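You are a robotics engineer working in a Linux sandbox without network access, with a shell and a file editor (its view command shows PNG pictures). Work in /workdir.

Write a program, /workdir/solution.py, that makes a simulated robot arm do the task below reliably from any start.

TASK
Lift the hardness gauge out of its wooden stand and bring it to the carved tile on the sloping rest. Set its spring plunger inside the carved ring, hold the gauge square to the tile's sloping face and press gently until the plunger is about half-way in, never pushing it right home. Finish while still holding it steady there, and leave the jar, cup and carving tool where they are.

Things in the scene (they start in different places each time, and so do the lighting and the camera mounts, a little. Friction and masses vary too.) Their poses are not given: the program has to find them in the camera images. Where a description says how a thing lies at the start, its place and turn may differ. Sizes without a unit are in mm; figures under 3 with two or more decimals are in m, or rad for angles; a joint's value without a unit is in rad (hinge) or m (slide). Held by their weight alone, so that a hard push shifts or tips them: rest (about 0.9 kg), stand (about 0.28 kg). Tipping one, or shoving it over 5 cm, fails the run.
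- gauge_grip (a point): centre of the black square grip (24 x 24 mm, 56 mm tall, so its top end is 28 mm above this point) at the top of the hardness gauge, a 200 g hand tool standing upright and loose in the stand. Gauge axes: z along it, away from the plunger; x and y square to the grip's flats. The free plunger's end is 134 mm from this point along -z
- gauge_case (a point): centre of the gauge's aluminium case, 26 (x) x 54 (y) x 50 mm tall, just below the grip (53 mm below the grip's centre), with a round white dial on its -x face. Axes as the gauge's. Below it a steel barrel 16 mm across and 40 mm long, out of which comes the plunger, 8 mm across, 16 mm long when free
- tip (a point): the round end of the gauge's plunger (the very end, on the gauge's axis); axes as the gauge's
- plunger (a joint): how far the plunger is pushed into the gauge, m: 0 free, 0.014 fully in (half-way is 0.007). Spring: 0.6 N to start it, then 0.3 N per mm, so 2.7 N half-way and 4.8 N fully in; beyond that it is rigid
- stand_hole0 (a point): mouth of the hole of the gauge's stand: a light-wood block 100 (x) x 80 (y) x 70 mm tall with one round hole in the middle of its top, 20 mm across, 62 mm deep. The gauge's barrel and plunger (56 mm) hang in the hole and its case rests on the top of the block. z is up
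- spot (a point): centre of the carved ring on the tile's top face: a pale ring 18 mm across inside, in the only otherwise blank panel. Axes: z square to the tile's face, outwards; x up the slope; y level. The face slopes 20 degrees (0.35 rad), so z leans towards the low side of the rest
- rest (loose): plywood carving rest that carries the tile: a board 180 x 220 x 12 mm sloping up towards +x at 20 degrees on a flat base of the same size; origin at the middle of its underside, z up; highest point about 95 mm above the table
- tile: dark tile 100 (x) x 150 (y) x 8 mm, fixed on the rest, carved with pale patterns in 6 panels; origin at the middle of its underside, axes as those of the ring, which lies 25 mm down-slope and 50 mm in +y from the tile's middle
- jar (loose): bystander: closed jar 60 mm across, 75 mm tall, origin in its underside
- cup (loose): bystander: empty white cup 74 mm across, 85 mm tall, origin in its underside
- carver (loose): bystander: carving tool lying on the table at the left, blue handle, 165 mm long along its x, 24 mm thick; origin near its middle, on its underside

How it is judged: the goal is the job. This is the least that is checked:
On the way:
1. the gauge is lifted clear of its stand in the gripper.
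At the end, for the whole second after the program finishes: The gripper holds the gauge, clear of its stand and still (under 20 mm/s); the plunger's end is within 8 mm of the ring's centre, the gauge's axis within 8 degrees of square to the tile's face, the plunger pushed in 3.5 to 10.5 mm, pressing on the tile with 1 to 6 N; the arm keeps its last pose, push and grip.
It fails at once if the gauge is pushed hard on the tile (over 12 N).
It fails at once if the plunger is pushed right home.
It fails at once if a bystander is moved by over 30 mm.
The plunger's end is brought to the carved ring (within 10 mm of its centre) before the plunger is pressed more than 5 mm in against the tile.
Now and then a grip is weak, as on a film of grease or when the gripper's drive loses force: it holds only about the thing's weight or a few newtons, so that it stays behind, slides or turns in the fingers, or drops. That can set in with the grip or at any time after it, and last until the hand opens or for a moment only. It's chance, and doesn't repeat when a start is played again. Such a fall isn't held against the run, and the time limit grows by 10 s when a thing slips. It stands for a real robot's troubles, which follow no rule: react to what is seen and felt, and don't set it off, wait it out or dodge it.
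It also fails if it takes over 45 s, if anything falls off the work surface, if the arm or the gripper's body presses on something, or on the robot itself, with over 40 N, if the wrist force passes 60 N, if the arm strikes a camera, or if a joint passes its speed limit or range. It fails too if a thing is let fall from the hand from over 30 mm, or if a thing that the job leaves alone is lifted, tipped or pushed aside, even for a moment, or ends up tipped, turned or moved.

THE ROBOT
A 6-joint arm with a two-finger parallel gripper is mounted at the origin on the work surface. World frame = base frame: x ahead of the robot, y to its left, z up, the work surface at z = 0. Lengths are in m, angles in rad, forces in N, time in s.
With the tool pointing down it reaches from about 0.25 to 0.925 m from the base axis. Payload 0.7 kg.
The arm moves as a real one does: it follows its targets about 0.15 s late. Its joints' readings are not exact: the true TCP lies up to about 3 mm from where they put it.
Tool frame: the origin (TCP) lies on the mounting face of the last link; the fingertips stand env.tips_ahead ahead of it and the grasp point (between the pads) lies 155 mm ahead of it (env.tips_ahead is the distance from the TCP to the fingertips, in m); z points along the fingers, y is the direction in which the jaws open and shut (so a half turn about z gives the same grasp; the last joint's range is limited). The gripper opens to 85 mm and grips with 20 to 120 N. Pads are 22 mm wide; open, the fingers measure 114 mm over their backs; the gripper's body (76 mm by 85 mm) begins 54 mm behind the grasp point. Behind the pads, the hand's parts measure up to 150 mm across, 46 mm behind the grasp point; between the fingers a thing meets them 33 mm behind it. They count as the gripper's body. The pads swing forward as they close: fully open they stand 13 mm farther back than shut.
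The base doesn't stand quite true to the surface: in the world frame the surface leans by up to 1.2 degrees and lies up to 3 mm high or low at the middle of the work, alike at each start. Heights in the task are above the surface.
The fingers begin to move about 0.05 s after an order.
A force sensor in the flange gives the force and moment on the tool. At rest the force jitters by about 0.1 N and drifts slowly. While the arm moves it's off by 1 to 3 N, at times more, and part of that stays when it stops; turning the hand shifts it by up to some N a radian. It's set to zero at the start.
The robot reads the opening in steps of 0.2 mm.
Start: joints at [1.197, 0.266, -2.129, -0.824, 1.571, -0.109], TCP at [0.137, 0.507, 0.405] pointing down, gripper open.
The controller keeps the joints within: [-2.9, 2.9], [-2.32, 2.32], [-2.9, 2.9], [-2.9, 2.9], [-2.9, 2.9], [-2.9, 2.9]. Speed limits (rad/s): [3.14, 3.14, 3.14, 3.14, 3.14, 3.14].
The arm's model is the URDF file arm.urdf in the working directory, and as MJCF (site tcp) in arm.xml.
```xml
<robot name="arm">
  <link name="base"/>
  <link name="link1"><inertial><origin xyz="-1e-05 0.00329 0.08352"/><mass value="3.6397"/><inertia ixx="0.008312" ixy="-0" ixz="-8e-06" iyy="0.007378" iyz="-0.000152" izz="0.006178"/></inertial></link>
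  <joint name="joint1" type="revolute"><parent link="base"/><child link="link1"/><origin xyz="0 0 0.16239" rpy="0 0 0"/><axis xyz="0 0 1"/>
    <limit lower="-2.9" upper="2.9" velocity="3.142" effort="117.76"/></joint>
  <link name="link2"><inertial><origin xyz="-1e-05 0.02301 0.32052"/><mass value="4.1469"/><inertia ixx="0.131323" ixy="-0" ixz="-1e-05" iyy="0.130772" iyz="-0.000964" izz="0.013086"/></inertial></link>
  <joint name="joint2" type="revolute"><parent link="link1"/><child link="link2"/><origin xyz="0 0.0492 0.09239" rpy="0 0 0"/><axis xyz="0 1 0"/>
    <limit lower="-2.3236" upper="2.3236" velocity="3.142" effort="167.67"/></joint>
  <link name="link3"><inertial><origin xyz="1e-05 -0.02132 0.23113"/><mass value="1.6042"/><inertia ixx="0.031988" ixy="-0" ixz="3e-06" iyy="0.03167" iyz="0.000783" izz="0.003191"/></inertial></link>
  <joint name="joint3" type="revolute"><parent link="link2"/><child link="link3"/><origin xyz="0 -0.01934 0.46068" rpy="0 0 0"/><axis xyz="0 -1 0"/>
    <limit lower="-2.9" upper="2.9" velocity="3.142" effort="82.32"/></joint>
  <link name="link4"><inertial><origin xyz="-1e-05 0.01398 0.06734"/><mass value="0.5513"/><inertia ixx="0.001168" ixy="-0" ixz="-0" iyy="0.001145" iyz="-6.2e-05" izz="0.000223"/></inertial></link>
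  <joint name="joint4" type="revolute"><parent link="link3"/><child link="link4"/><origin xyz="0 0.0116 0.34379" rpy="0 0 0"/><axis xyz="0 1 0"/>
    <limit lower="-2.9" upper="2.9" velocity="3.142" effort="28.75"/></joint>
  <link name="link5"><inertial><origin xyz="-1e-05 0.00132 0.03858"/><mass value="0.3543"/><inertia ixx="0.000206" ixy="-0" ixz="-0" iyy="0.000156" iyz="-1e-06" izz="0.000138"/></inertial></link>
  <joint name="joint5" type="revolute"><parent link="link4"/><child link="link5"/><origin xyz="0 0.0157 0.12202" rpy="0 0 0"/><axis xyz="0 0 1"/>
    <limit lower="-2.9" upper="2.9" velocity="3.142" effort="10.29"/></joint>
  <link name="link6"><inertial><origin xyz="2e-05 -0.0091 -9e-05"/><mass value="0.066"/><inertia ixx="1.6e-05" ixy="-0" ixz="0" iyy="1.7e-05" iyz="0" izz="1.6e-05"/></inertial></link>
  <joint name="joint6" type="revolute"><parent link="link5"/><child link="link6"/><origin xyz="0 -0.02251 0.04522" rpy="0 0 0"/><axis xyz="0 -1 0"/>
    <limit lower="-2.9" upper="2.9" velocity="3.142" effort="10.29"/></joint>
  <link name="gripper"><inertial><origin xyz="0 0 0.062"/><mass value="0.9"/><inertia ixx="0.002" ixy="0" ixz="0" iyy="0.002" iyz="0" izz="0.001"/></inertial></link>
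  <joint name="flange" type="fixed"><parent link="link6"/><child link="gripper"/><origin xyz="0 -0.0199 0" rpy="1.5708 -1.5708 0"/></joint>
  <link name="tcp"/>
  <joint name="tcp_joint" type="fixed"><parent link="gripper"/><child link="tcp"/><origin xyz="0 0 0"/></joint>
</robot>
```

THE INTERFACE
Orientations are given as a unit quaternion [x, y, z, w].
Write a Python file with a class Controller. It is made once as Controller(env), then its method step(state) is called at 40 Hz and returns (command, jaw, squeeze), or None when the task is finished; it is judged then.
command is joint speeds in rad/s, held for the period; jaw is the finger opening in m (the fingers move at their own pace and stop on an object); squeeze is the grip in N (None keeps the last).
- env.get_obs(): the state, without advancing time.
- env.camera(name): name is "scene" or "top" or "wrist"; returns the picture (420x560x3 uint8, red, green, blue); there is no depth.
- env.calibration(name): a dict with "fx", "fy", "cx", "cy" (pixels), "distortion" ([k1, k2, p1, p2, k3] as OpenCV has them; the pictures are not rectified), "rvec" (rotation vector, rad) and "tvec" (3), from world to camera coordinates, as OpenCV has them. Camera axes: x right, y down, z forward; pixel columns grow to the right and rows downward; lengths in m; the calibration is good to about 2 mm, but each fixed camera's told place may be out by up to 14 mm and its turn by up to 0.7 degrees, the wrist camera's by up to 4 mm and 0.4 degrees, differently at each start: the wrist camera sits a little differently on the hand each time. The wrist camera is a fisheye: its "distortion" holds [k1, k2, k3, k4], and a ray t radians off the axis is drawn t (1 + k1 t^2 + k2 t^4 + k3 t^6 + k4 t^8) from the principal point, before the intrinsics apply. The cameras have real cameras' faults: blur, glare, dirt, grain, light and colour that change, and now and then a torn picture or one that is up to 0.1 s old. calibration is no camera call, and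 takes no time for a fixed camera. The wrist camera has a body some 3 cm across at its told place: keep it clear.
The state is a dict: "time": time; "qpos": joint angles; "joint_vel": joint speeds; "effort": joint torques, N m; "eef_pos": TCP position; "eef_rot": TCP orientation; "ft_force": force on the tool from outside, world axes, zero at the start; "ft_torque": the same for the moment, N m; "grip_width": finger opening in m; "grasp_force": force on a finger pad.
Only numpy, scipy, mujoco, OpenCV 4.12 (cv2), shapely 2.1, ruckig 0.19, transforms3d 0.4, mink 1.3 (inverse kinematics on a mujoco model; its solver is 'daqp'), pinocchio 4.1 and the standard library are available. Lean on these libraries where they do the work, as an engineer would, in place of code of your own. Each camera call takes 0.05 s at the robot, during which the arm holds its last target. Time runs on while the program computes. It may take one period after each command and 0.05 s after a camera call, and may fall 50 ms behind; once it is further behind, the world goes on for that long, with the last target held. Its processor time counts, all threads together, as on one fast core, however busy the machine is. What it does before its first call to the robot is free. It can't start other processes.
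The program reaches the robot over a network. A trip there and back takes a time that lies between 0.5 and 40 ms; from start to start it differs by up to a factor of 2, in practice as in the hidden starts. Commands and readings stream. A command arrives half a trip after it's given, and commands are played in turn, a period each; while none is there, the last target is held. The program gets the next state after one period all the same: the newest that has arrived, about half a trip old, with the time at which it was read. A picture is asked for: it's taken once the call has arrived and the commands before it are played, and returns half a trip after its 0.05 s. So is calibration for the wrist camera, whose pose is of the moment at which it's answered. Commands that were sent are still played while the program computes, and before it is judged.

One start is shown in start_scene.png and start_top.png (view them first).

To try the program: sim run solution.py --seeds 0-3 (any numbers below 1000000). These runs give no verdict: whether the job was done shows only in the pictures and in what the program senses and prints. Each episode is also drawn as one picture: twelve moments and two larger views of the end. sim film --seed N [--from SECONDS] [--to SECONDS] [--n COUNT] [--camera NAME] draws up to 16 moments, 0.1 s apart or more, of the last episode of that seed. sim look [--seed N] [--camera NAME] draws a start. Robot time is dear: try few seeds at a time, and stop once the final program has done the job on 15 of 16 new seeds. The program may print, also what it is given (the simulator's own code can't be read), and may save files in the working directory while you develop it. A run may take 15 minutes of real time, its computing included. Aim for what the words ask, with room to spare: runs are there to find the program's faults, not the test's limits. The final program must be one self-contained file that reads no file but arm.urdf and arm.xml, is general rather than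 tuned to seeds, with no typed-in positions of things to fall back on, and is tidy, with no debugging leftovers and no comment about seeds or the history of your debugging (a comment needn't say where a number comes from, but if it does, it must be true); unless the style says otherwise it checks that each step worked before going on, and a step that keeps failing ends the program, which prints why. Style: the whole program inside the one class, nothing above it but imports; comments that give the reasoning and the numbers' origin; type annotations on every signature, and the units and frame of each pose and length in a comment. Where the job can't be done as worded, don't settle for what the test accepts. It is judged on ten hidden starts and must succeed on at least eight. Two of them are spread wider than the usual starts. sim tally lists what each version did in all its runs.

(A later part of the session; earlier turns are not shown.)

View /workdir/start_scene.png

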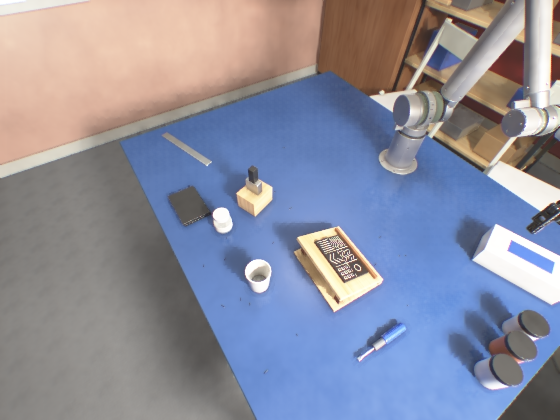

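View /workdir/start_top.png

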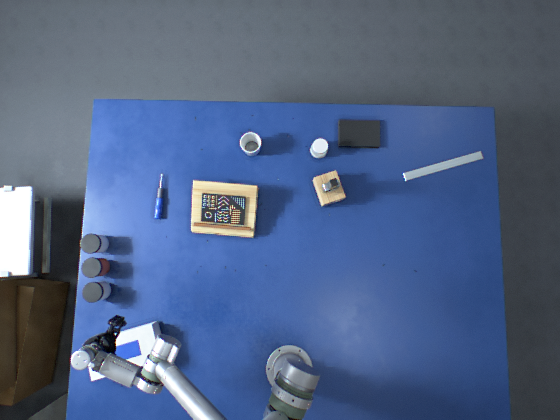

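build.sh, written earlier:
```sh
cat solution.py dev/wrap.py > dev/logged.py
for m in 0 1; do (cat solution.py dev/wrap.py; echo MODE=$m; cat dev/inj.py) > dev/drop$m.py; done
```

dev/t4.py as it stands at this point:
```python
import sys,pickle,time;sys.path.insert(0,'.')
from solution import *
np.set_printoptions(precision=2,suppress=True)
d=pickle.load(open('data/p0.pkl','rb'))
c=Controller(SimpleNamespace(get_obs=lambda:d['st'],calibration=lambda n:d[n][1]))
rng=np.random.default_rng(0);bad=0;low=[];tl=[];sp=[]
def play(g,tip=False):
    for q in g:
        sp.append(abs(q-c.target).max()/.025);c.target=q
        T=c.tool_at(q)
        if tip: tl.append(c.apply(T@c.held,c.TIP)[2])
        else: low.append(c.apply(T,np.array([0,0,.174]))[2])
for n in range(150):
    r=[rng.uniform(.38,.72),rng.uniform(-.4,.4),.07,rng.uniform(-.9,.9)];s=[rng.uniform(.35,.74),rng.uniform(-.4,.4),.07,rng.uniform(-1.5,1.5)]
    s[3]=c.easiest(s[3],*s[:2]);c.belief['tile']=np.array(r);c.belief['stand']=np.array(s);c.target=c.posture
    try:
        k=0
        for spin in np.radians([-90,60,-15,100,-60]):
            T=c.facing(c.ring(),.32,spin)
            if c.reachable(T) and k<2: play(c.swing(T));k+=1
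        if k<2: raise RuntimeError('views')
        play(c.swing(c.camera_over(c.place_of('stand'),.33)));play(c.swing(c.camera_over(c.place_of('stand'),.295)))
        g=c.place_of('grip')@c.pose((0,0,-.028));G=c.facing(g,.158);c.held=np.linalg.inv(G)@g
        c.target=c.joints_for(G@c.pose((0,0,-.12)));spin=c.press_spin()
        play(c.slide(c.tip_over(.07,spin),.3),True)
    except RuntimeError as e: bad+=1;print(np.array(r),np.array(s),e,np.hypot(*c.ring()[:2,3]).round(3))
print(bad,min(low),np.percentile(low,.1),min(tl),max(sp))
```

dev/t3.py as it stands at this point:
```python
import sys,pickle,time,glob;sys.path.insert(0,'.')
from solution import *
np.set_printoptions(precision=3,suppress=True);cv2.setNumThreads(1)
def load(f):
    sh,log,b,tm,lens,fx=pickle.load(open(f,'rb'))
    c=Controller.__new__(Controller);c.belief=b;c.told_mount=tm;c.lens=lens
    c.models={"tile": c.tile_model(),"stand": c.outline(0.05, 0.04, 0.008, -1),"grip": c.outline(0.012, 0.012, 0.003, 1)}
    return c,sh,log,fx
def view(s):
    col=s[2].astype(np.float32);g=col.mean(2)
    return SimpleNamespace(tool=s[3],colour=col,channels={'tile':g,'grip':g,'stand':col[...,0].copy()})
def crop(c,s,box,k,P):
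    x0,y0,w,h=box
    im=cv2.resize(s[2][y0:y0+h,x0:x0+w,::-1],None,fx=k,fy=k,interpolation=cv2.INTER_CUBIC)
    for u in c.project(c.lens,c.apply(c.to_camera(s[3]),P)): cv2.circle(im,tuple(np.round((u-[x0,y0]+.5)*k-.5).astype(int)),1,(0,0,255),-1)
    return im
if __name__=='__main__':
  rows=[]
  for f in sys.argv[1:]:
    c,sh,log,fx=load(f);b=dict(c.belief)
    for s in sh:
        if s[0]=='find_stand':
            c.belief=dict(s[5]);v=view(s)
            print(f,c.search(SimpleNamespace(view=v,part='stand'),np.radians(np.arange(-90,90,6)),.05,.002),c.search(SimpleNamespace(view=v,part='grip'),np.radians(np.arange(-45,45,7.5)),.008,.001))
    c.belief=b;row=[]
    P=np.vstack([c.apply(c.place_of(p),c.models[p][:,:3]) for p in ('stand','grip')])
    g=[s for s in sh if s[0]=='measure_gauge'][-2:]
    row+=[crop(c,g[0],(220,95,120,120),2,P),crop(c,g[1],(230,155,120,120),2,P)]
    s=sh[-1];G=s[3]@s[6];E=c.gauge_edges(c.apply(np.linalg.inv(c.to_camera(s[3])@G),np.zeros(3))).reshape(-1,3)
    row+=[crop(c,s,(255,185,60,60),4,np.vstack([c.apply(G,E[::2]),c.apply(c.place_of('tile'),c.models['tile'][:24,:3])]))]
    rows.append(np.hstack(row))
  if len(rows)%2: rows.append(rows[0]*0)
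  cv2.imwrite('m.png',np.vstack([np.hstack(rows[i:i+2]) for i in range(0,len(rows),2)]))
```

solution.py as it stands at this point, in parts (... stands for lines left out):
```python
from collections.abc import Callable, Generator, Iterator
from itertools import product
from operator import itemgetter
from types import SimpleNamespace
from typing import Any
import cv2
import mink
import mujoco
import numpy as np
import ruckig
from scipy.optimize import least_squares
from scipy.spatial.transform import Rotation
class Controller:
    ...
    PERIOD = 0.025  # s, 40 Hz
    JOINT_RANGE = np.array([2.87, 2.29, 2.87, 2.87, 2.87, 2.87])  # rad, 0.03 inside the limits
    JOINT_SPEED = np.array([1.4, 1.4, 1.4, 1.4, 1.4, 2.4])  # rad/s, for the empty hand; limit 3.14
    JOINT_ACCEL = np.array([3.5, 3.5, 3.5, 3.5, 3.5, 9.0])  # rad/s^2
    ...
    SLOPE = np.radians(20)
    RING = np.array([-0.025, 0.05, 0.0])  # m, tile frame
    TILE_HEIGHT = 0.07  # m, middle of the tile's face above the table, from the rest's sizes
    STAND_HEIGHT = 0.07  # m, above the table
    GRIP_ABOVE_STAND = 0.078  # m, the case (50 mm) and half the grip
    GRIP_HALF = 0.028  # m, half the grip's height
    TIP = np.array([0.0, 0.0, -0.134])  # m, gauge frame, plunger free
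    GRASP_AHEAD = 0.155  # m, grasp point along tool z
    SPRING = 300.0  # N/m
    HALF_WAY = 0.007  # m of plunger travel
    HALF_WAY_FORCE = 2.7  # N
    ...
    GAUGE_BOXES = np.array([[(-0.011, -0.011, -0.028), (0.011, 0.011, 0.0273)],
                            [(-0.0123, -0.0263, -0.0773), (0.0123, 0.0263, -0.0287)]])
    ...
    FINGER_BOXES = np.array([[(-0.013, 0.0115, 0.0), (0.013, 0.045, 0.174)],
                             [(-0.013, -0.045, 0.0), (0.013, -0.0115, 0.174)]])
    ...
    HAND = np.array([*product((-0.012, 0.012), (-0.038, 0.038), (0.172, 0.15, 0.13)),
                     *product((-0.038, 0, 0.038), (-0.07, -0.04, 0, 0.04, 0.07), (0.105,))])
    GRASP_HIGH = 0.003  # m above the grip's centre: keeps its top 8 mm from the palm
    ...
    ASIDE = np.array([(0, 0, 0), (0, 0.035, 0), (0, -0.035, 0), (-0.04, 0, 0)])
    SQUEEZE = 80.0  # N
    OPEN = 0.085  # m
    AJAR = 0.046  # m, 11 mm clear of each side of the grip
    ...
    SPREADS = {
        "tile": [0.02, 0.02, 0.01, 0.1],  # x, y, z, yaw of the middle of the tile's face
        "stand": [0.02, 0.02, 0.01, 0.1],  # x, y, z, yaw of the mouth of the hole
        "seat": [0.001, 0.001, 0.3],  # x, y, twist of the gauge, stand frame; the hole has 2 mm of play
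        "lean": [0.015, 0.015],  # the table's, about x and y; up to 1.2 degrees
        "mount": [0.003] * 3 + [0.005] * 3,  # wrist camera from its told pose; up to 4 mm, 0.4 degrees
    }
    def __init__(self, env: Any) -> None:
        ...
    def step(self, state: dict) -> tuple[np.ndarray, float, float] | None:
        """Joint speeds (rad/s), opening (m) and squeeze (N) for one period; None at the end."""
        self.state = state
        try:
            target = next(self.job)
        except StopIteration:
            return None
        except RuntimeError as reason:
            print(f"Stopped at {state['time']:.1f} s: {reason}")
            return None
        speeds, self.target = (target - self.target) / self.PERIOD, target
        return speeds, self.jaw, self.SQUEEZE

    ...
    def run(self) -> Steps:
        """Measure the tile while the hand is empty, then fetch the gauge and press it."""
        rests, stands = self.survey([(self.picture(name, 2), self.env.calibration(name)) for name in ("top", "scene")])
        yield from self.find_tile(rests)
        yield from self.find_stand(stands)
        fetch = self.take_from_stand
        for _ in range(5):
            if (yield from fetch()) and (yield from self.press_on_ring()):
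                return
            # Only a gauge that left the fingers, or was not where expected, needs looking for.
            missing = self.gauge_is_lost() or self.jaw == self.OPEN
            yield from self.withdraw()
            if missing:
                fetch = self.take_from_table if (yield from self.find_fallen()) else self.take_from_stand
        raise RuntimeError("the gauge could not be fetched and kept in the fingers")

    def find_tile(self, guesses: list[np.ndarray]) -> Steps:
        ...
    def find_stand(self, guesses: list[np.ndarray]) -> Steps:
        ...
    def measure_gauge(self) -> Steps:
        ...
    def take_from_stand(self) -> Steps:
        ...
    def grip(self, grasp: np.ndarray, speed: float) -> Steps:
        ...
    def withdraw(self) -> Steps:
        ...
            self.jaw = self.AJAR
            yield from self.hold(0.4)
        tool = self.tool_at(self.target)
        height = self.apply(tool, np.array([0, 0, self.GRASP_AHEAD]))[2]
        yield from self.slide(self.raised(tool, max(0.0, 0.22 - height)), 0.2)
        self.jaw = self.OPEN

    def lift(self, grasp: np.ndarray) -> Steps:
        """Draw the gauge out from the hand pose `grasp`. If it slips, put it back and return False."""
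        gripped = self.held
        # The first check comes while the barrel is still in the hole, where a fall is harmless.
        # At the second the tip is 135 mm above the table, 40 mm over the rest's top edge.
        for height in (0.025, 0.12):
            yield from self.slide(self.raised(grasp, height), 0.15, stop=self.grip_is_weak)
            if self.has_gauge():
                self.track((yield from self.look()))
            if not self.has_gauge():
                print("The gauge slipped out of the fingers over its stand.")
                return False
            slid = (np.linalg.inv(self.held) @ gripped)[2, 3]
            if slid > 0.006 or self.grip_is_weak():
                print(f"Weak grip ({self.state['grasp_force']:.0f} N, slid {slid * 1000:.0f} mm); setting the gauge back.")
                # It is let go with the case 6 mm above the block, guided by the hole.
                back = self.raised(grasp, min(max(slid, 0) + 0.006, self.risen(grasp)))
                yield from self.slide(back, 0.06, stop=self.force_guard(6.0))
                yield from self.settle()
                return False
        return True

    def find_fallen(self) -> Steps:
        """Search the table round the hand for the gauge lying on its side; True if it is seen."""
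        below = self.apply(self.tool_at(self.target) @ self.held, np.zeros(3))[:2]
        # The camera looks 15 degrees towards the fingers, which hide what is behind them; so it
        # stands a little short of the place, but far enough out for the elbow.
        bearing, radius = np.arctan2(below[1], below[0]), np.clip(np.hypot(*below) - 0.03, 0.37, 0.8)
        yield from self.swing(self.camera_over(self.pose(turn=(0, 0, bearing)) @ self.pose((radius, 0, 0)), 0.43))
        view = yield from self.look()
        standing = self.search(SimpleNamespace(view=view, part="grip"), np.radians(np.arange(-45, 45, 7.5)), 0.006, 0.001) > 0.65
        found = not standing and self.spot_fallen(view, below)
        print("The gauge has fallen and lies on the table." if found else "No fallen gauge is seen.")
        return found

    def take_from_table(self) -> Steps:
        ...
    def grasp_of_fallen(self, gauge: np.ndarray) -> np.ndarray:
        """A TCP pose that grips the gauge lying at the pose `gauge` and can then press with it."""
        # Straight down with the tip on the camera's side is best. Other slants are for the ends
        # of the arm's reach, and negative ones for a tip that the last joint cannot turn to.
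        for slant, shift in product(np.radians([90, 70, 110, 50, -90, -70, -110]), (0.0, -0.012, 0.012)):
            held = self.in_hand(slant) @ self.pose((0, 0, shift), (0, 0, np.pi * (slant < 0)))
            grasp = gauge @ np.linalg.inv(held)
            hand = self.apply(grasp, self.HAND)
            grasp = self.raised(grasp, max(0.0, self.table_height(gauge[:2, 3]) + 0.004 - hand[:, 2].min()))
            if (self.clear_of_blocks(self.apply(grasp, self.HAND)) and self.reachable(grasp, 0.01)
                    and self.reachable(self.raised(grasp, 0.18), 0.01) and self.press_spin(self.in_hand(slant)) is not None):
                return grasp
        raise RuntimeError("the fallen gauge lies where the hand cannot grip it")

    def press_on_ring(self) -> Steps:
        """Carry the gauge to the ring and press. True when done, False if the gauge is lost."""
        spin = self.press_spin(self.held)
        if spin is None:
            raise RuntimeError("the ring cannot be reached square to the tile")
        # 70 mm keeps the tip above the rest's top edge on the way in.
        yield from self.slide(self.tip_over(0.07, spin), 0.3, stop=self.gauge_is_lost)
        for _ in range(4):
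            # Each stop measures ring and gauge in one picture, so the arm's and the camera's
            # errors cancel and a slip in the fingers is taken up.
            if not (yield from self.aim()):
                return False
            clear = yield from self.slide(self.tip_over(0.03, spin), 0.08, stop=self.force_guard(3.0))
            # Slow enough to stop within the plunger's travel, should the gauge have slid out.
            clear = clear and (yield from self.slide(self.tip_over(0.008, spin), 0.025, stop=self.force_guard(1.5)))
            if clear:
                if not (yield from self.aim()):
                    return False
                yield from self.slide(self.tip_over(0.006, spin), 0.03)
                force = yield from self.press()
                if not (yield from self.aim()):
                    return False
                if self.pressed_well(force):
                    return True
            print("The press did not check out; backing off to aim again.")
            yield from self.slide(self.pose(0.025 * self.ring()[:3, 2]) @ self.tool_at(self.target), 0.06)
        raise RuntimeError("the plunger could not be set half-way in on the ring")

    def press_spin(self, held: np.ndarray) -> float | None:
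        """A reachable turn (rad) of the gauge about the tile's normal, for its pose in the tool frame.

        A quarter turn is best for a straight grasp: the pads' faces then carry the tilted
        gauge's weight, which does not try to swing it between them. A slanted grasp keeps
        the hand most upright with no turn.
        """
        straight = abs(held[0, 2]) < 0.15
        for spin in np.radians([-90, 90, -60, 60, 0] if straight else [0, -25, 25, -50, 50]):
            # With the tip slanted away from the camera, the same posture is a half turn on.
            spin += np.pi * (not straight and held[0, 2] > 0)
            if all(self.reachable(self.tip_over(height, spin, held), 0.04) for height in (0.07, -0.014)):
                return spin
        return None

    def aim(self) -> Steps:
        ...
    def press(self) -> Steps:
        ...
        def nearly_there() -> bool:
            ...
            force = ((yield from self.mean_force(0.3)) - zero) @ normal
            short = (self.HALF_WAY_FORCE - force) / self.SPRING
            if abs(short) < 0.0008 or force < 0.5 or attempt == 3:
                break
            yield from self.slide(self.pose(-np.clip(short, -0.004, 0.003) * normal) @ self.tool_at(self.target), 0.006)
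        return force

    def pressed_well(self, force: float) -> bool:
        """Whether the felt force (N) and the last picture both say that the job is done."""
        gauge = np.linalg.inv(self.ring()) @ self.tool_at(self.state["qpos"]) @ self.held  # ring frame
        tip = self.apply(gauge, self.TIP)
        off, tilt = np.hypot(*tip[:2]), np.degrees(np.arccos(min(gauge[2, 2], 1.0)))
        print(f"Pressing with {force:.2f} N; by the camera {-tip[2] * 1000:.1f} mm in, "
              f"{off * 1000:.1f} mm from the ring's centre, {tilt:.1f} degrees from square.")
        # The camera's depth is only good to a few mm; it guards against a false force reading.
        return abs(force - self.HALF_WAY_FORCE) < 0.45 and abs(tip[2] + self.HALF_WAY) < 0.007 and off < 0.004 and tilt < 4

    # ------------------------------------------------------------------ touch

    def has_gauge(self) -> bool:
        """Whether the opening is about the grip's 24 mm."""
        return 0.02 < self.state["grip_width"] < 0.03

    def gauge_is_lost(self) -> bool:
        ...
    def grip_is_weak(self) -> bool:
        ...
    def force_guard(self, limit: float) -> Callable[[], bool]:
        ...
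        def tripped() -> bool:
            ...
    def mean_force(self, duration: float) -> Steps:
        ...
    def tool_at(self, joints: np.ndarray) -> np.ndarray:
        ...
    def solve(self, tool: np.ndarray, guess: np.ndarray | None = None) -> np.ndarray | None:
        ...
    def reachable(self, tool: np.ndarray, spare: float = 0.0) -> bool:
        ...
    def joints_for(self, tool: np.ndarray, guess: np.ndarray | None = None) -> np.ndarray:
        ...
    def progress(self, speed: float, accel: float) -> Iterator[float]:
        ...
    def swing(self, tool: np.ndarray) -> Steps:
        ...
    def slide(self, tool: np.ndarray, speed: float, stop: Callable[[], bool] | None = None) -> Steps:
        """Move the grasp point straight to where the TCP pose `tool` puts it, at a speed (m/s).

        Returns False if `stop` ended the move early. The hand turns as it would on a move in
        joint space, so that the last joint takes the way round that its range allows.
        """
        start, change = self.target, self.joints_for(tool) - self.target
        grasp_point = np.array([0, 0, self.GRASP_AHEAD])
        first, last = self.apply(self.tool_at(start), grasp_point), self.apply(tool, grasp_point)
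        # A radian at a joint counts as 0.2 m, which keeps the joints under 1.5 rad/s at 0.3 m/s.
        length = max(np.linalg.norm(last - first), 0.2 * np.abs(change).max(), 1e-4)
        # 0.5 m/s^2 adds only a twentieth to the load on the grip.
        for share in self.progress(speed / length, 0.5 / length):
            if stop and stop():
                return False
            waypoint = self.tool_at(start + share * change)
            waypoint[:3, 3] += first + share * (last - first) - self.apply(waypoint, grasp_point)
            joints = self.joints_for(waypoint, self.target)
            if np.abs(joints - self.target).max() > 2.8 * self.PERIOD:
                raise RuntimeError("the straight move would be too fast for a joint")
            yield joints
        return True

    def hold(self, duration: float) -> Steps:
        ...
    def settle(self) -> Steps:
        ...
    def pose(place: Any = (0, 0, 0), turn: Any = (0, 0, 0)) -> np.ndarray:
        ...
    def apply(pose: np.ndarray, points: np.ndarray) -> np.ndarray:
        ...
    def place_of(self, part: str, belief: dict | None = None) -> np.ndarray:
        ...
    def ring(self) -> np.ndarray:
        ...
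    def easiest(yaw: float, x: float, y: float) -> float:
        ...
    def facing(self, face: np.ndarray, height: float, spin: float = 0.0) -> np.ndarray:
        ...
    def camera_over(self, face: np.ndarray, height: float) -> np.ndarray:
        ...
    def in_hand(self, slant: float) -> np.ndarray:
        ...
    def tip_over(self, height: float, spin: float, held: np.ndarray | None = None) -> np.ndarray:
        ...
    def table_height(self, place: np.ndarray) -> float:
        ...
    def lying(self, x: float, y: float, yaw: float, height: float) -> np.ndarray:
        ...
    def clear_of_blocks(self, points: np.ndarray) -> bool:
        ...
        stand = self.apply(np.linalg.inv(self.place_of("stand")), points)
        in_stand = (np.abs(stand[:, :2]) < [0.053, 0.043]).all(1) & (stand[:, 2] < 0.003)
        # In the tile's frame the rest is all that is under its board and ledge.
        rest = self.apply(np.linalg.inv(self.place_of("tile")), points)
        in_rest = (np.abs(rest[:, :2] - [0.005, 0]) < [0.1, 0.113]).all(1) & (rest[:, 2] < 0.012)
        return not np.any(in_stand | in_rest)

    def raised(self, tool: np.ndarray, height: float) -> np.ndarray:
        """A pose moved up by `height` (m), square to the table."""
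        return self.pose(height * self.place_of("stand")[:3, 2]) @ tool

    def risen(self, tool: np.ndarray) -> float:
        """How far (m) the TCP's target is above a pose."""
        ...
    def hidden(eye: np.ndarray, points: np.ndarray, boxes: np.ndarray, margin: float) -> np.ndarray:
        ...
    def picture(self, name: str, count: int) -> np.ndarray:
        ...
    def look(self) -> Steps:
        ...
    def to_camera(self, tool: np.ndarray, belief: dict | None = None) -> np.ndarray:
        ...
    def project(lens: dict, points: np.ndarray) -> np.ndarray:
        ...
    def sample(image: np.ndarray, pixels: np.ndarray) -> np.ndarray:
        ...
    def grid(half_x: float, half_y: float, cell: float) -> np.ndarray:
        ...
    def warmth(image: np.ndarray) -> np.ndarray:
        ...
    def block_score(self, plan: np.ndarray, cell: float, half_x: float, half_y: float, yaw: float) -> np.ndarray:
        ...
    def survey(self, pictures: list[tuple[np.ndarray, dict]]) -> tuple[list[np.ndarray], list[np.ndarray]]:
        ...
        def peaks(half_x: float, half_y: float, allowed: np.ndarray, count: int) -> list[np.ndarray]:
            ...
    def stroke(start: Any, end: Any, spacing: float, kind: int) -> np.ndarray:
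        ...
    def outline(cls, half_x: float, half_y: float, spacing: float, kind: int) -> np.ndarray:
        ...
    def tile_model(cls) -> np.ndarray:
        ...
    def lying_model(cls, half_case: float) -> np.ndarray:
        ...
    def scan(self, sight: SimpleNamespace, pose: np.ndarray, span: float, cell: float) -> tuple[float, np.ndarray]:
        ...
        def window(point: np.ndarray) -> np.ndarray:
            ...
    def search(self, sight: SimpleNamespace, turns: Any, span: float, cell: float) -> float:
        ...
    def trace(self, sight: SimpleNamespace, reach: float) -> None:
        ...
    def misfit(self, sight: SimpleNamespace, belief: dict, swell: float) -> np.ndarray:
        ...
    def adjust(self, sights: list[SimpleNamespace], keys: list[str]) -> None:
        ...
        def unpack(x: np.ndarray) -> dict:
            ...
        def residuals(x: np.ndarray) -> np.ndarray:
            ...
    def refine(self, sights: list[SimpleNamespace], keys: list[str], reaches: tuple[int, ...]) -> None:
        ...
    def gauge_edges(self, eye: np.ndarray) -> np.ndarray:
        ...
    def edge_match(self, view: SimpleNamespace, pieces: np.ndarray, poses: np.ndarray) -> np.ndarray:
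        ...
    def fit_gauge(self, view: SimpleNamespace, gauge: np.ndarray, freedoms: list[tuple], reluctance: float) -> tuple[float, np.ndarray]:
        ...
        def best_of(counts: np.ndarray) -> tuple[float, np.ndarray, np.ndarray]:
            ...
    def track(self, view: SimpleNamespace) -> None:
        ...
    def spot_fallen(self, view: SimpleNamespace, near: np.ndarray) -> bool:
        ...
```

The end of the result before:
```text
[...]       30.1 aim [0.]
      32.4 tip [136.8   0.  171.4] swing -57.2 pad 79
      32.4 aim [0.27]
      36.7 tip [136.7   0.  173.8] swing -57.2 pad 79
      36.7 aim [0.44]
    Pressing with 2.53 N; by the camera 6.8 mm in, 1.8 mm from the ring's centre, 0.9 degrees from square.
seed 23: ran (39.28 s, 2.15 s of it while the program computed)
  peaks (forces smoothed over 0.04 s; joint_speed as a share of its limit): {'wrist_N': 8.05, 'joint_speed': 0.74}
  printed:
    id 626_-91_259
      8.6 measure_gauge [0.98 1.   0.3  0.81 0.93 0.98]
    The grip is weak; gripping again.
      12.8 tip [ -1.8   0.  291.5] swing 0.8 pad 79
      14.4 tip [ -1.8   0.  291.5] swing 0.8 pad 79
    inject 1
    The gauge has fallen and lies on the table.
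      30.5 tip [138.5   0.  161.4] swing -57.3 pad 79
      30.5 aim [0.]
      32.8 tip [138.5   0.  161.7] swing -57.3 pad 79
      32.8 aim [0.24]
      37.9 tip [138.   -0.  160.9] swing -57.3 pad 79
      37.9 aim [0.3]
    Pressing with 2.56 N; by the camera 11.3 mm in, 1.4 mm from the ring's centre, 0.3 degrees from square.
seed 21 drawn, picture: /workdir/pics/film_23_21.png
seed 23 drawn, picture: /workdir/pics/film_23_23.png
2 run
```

```bash
cd /workdir; cat > dev/t8.py <<'E'
import sys;sys.path.insert(0,'dev')
from t3 import *
rows=[]
for f in sys.argv[1:]:
    c,sh,log,fx=load(f);c.boxes=c.GAUGE_BOXES[...,[1,0,2]];row=[]
    for s in (sh[-4],sh[-2],sh[-1]):
        c.belief=s[5];G=s[3]@s[6];E=c.gauge_edges(c.apply(np.linalg.inv(c.to_camera(s[3])@G),np.zeros(3))).reshape(-1,3)
        row.append(crop(c,s,(140,0,290,220),2,np.vstack([c.apply(G,E[::2]),c.apply(c.place_of('tile'),c.models['tile'][:,:3])])))
    rows.append(np.hstack(row))
cv2.imwrite('m.png',np.vstack(rows))
E
python dev/t8.py data/r_*; ls data; sim film --seed 10 --from 37 --to 38.6 --n 2 --camera top
```

View /workdir/m.png

View /workdir/pics/film_21_20.png

```text
p0.pkl
p1_0.pkl
p1_1.pkl
p1_2.pkl
p2_0.pkl
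p2_1.pkl
p2_2.pkl
r_437_119_-119.pkl
r_479_-280_126.pkl
r_626_-91_259.pkl
r_633_-252_245.pkl
picture: /workdir/pics/part_1_10.png
```

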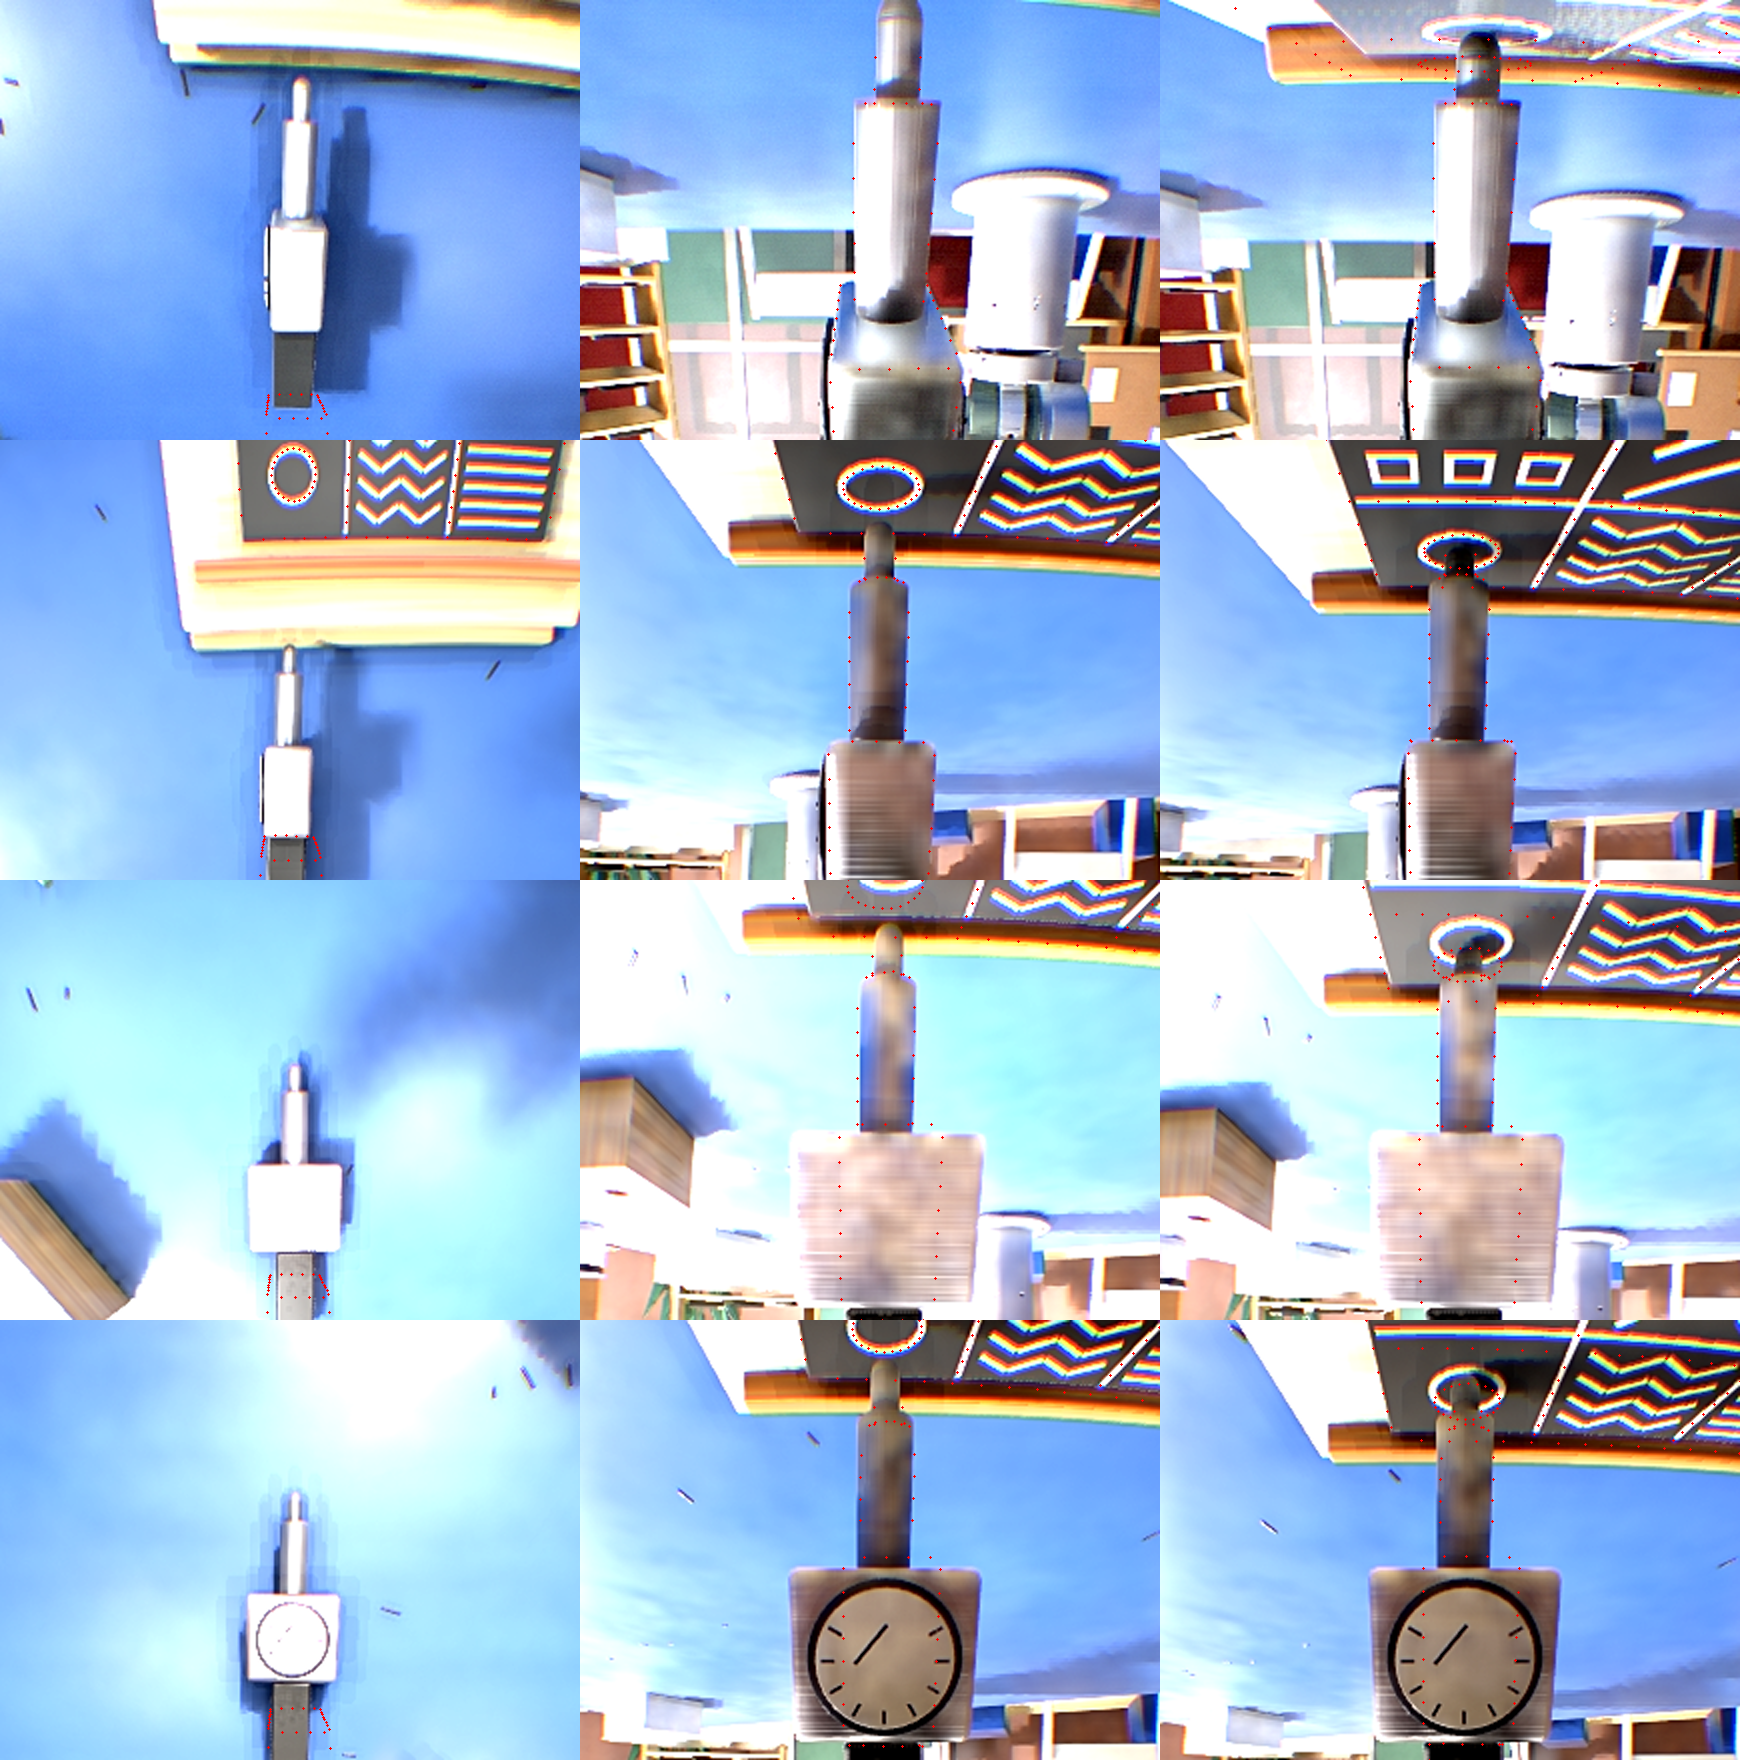

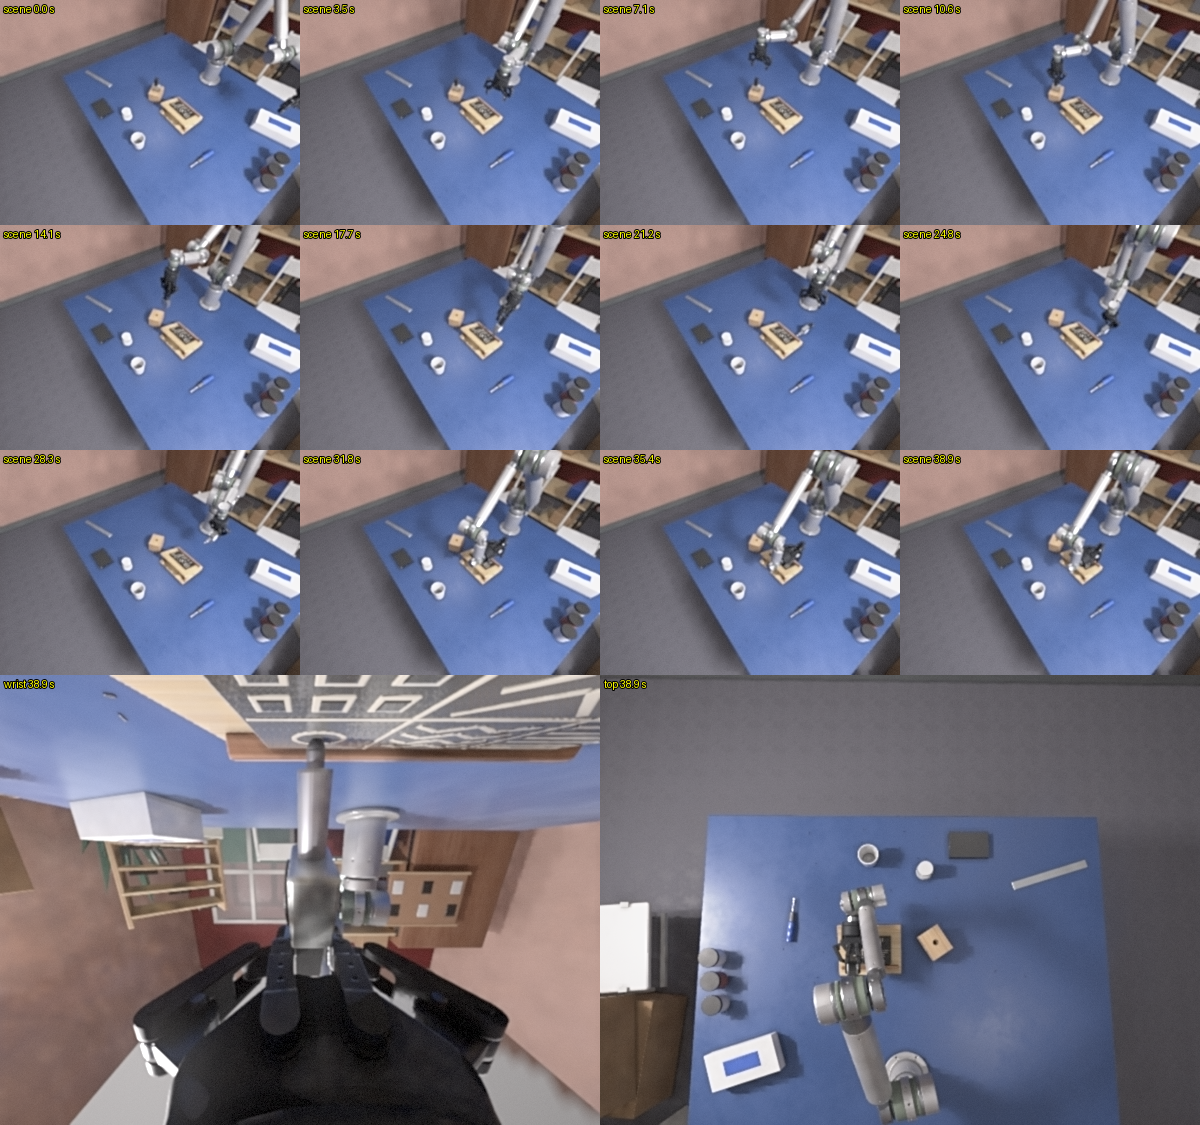

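```bash
cd /workdir; mv data/r_* old/; python - <<'E'
exec(open('dev/edit.py').read())
between('    def lift(','    def find_fallen','''    def lift(self, grasp: np.ndarray) -> Steps:
        """Draw the gauge out from the TCP pose `grasp`. If it slips, put it back and return False."""
        slid = 0.0  # m, along the gauge
        # The first check comes while the barrel is still in the hole, where a fall is harmless;
        # its allowance also covers the grasp's own error. At the second the tip is 134 mm above
        # the table, 39 mm over the rest's top edge.
        for height, allowance in ((0.025, 0.01), (0.12, 0.006)):
            firm = yield from self.slide(self.raised(grasp, height), 0.15, stop=self.grip_is_weak)
            before = self.held
            if self.has_gauge():
                self.track((yield from self.look()))
            if not self.has_gauge():
                print("The gauge slipped out of the fingers over its stand.")
                return False
            further = (np.linalg.inv(self.held) @ before)[2, 3]
            slid += further
            if not firm or self.grip_is_weak() or further > allowance:
                print(f"Weak grip ({self.state['grasp_force']:.0f} N, slid {slid * 1000:.0f} mm); putting the gauge back.")
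                # It is let go with the case 6 mm above the block, guided by the hole.
                back = self.raised(grasp, min(max(slid, 0) + 0.006, self.risen(grasp)))
                yield from self.slide(back, 0.06, stop=self.force_guard(4.0))
                yield from self.settle()
                return False
        return True

''')
between('        for _ in range(4):\n            # Each stop','    def press_spin','''        surface = 0.0  # m, how far out from the ring the camera puts the tip when it just touches
        for _ in range(4):
            # Each stop measures ring and gauge in one picture, so the arm's and the camera's
            # errors cancel and a slip in the fingers is taken up.
            if not (yield from self.aim()):
                return False
            # The second leg is slow enough to stop within the plunger's travel at an early touch.
            if ((yield from self.slide(self.tip_over(surface + 0.03, spin), 0.08, stop=self.force_guard(3.0)))
                    and (yield from self.slide(self.tip_over(surface + 0.008, spin), 0.025, stop=self.force_guard(1.5)))):
                if not (yield from self.aim()):
                    return False
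                yield from self.slide(self.tip_over(surface + 0.006, spin), 0.03)
                force = yield from self.press()
                if not (yield from self.aim()):
                    return False
                if self.pressed_well(force, surface):
                    return True
                print("The press did not check out; backing off to aim again.")
                travel = max(0.0, self.HALF_WAY + (force - self.HALF_WAY_FORCE) / self.SPRING)
            else:
                print("Touched early; backing off to aim again.")
                travel = 0.003  # m, the spring's at the guard's 1.5 N
            surface = self.apply(self.gauge_at_ring(), self.TIP)[2] + travel
            yield from self.slide(self.pose(0.035 * self.ring()[:3, 2]) @ self.tool_at(self.target), 0.08)
        raise RuntimeError("the plunger could not be set half-way in on the ring")

''')
between('''            if all(self.reachable(self.tip_over''','''        return None

    def aim''','''            above, pressed = (self.tip_over(height, spin, held) for height in (0.07, -self.HALF_WAY))
            camera = np.linalg.inv(self.ring()) @ pressed @ self.told_mount  # ring frame; its body's radius is 15 mm
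            if camera[2, 3] > 0.022 and self.reachable(above, 0.04) and self.reachable(pressed, 0.07):
                return spin
''')
between('    def pressed_well','    # ------------------------------------------------------------------ touch','''    def pressed_well(self, force: float, surface: float) -> bool:
        """Whether the felt force (N) and the last picture, given `surface` (m), agree that it is done."""
        gauge = self.gauge_at_ring()
        tip = self.apply(gauge, self.TIP)
        depth, off, tilt = surface - tip[2], np.hypot(*tip[:2]), np.degrees(np.arccos(min(gauge[2, 2], 1.0)))
        print(f"Pressing with {force:.2f} N; by the camera {depth * 1000:.1f} mm in, "
              f"{off * 1000:.1f} mm from the ring's centre, {tilt:.1f} degrees from square.")
        # The camera's depth is only good to a few mm; it guards against a false force reading.
        # Within 4 mm of the centre, the whole width of the plunger is inside the ring.
        felt = abs(force - self.HALF_WAY_FORCE) < 0.45
        return felt and abs(depth - self.HALF_WAY) < 0.0045 and off < 0.004 and tilt < 4

''')
rep('''    def raised(self''','''    def gauge_at_ring(self) -> np.ndarray:
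        """The held gauge's present pose in the ring's frame."""
        return np.linalg.inv(self.ring()) @ self.tool_at(self.state["qpos"]) @ self.held

    def raised(self''')
between('''            held = self.in_hand(slant) @ self.pose((0, 0, shift)''','''        raise RuntimeError("the fallen''','''            held = self.in_hand(slant) @ self.pose((0, 0, shift))
            grasp = gauge @ self.pose(turn=(0, 0, np.pi * (slant < 0))) @ np.linalg.inv(held)
            # The fingertips stay 4 mm above the table.
            lowest = self.apply(grasp, self.HAND)[:, 2].min()
            grasp = self.raised(grasp, max(0.0, self.table_height(gauge[:2, 3]) + 0.004 - lowest))
            if (self.clear_of_blocks(self.apply(grasp, self.HAND)) and self.reachable(grasp, 0.01)
                    and self.reachable(self.raised(grasp, 0.18), 0.01) and self.press_spin(held) is not None):
                return grasp
''')
rep("which keeps the joints under 1.5 rad/s at 0.3 m/s","which gives the joints about 1.5 rad/s at 0.3 m/s")
save()
E
cat > dev/t4b.py <<'E'
exec(open('dev/t4.py').read().split('for n in range(150)')[0])
ns=0
for n in range(150):
    r=[rng.uniform(.35,.52 if n%2 else .74),rng.uniform(-.4,.4),.07,rng.uniform(-.9,.9)];s=[rng.uniform(.35,.74),rng.uniform(-.4,.4),.07,rng.uniform(-1.5,1.5)]
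    s[3]=c.easiest(s[3],*s[:2]);c.belief['tile']=np.array(r);c.belief['stand']=np.array(s);c.target=c.posture
    try:
        k=0
        for spin in np.radians([-90,60,-15,100,-60]):
            T=c.facing(c.pose(c.ring()[:3,3],(0,0,r[3])),.31,spin)
            if c.reachable(T) and k<2: play(c.swing(T));k+=1
        if k<2: raise RuntimeError('views')
        play(c.swing(c.camera_over(c.place_of('stand'),.33)));play(c.swing(c.camera_over(c.place_of('stand'),.295)))
        slant=0.0 if c.press_spin(c.in_hand(0.0)) is not None else np.radians(18);ns+=slant>0
        g=c.place_of('grip')@c.pose((0,0,-.028));c.held=c.in_hand(slant);G=g@np.linalg.inv(c.held)
        c.target=c.joints_for(c.raised(G,.12));spin=c.press_spin(c.held)
        if spin is None: raise RuntimeError('spin')
        play(c.slide(c.tip_over(.07,spin),.3),True)
    except RuntimeError as e: bad+=1;print(np.array(r),np.array(s),e,np.hypot(*c.ring()[:2,3]).round(3))
print(bad,ns,min(low),min(tl),max(sp))
k=d['top'][1]
for i,f in enumerate(open('looks.txt').read().split()):
    p=(cv2.imread(f)[...,::-1].astype(np.float32),k);R,S=c.survey([p,p]);c.belief['tile']=np.array([*R[0][:2],.07,R[0][2]])
    q=c.solve(c.tip_over(-.007,0,c.in_hand(0)))
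    if q is None or q[2]<-2.68: print(100+i,R[0],q)
E
python dev/t4b.py
```

```text
[0.36 0.07 0.07 0.42] [ 0.66  0.07  0.07 -1.11] spin 0.338
1 23 0.1909999983651817 0.12717248576785392 2.4000000000000377
105 [ 0.5 -0.1  0. ] [-0.29  0.51 -2.69 -1.96  1.67 -0.27]
110 [0.43 0.13 0.  ] [ 0.39  0.51 -2.75 -2.01  1.44  0.37]
115 [0.44 0.18 0.35] [ 0.38  0.53 -2.74 -2.04  1.56  0.03]
120 [ 0.46 -0.12  0.17] [-0.46  0.49 -2.81 -2.01  1.78 -0.61]
131 [ 0.45 -0.15 -0.35] [-0.34  0.53 -2.75 -2.06  1.57  0.01]
143 [ 0.48 -0.11  0.17] [-0.42  0.48 -2.75 -1.95  1.76 -0.56]
145 [ 0.4  -0.2  -0.35] [-0.56  0.59 -2.89 -2.25  1.64 -0.19]
149 [ 0.4  -0.26  0.17] [-0.91  0.37 -2.75 -1.71  1.88 -1.06]
153 [ 0.46 -0.09  0.35] [-0.46  0.45 -2.81 -1.94  1.82 -0.77]
155 [ 0.42 -0.18  0.17] [-0.68  0.45 -2.86 -1.97  1.83 -0.83]
```

```bash
cd /workdir; cat > dev/inj2.py <<'E'


Logged = Controller
class Controller(Logged):
    tries=0; blind=False
    def in_hand(self,slant):
        import sys
        h=super().in_hand(slant)
        if sys._getframe(1).f_code.co_name=='take_from_stand':
            h=h@self.pose((0,0,-.014),(0,.09*(MODE==0 and self.tries>0),0))
        return h
    def lift(self,grasp):
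        self.tries+=1
        if MODE==0 and self.tries==1: self.held=Base.in_hand(self,0.)
        ok=yield from super().lift(grasp)
        if ok: print('true-ish',self.apply(self.held,self.TIP)*1000); self.held=Base.in_hand(self,0.); self.blind=MODE==1
        return ok
    def track(self,v):
        if not self.blind: super().track(v)
E
echo 'for m in 0 1; do (cat solution.py dev/wrap.py; echo MODE=$m; cat dev/inj2.py) > dev/slid$m.py; done' >> dev/build.sh; sh dev/build.sh
sim run dev/logged.py --seeds 145,155; sim run dev/slid0.py --seeds 30; sim run dev/slid1.py --seeds 31; sed -i 's/c.belief=b;c.told/c.boxes=c.GAUGE_BOXES;c.belief=b;c.told/' dev/t3.py; python dev/t3.py data/r_*
```

View /workdir/m.png

```text
seed 145: ran (36.86 s, 1.18 s of it while the program computed)
  peaks (forces smoothed over 0.04 s; joint_speed as a share of its limit): {'wrist_N': 27.21, 'joint_speed': 0.74}
  printed:
    id 423_-217_203
      8.9 measure_gauge [1.   1.   0.65 1.   1.   0.96]
      12.9 tip [ 43.7   0.  285.4] swing -18.4 pad 79
      14.5 tip [ 43.    0.  286.7] swing -18.2 pad 21
    Weak grip (21 N, slid 1 mm); putting the gauge back.
      20.3 measure_gauge [1.   1.   0.65 1.   1.   0.96]
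      24.4 tip [ 43.    0.  285.6] swing -17.9 pad 79
      25.9 tip [ 43.    0.  285.6] swing -17.9 pad 79
      28.6 tip [ 43.1   0.  285.6] swing -18.2 pad 79
      31.0 tip [ 43.1   0.  286.1] swing -18.2 pad 79
      35.4 tip [ 43.9   0.  285.8] swing -18.7 pad 79
    Pressing with 2.50 N; by the camera 6.2 mm in, 1.6 mm from the ring's centre, 0.6 degrees from square.
seed 155: ran (25.61 s, 0.79 s of it while the program computed)
  peaks (forces smoothed over 0.04 s; joint_speed as a share of its limit): {'wrist_N': 6.87, 'joint_speed': 0.74}
  printed:
    id 451_-203_231
      9.2 measure_gauge [1.   1.   0.68 1.   0.93 0.91]
      12.3 tip [ -2.7   0.  292. ] swing 1.3 pad 79
      13.8 tip [ -0.7   0.  291. ] swing 0.8 pad 79
      16.5 tip [  0.8  -0.  291.5] swing -0.8 pad 79
      19.1 tip [  0.2  -0.  292. ] swing -0.5 pad 79
      24.2 tip [  2.   0. 292.] swing -1.3 pad 79
    Pressing with 2.65 N; by the camera 7.1 mm in, 2.3 mm from the ring's centre, 0.9 degrees from square.
seed 145 drawn, picture: /workdir/pics/film_25_145.png
seed 155 drawn, picture: /workdir/pics/film_25_155.png
2 run
seed 30: ran (33.75 s, 1.08 s of it while the program computed)
  peaks (forces smoothed over 0.04 s; joint_speed as a share of its limit): {'wrist_N': 6.23, 'joint_speed': 0.74}
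  printed:
    id 423_-238_168
      9.3 measure_gauge [1.   1.   0.72 1.   0.94 0.94]
      12.2 tip [ -2.8   0.  304.5] swing 1.0 pad 79
    Weak grip (79 N, slid 13 mm); putting the gauge back.
      16.5 measure_gauge [1.   1.   0.7  1.   0.95 0.94]
      19.5 tip [-13.1   0.  305.9] swing 5.1 pad 79
      21.0 tip [-13.9   0.  305.8] swing 5.4 pad 79
    true-ish [-13.9174   0.     305.7893]
      23.8 tip [-13.4   0.  304.9] swing 5.5 pad 79
      26.9 tip [-14.2   0.  304.3] swing 6.0 pad 79
      32.4 tip [-12.9   0.  306.4] swing 5.0 pad 79
    Pressing with 2.69 N; by the camera 9.3 mm in, 2.2 mm from the ring's centre, 1.1 degrees from square.
seed 30 drawn, picture: /workdir/pics/film_26_30.png
1 run
seed 31: ran (40.06 s, 0.65 s of it while the program computed)
  peaks (forces smoothed over 0.04 s; joint_speed as a share of its limit): {'wrist_N': 11.43, 'joint_speed': 0.74}
  printed:
    id 640_196_-196
      2.4 find_tile [0.57]
      10.3 measure_gauge [1.   1.   0.8  0.9  0.97 1.  ]
    The grip is weak; gripping again.
    The grip is weak; gripping again.
      15.4 tip [ -2.3   0.  307. ] swing 0.8 pad 79
      17.0 tip [ -1.   0. 307.] swing -0.0 pad 79
    true-ish [ -1.       0.     306.9934]
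    Pressing with 2.59 N; by the camera 2.0 mm in, 1.0 mm from the ring's centre, 0.1 degrees from square.
    The press did not check out; backing off to aim again.
    Pressing with 2.68 N; by the camera 0.6 mm in, 1.1 mm from the ring's centre, 0.1 degrees from square.
    The press did not check out; backing off to aim again.
    Pressing with 2.70 N; by the camera 6.4 mm in, 1.2 mm from the ring's centre, 0.1 degrees from square.
seed 31 drawn, picture: /workdir/pics/film_27_31.png
1 run
data/r_423_-217_203.pkl 0.88733596 0.8448349
data/r_423_-238_168.pkl 0.91236603 0.87377644
data/r_451_-203_231.pkl 0.919456 0.9085368
data/r_640_196_-196.pkl 0.8962857 0.8020691
```

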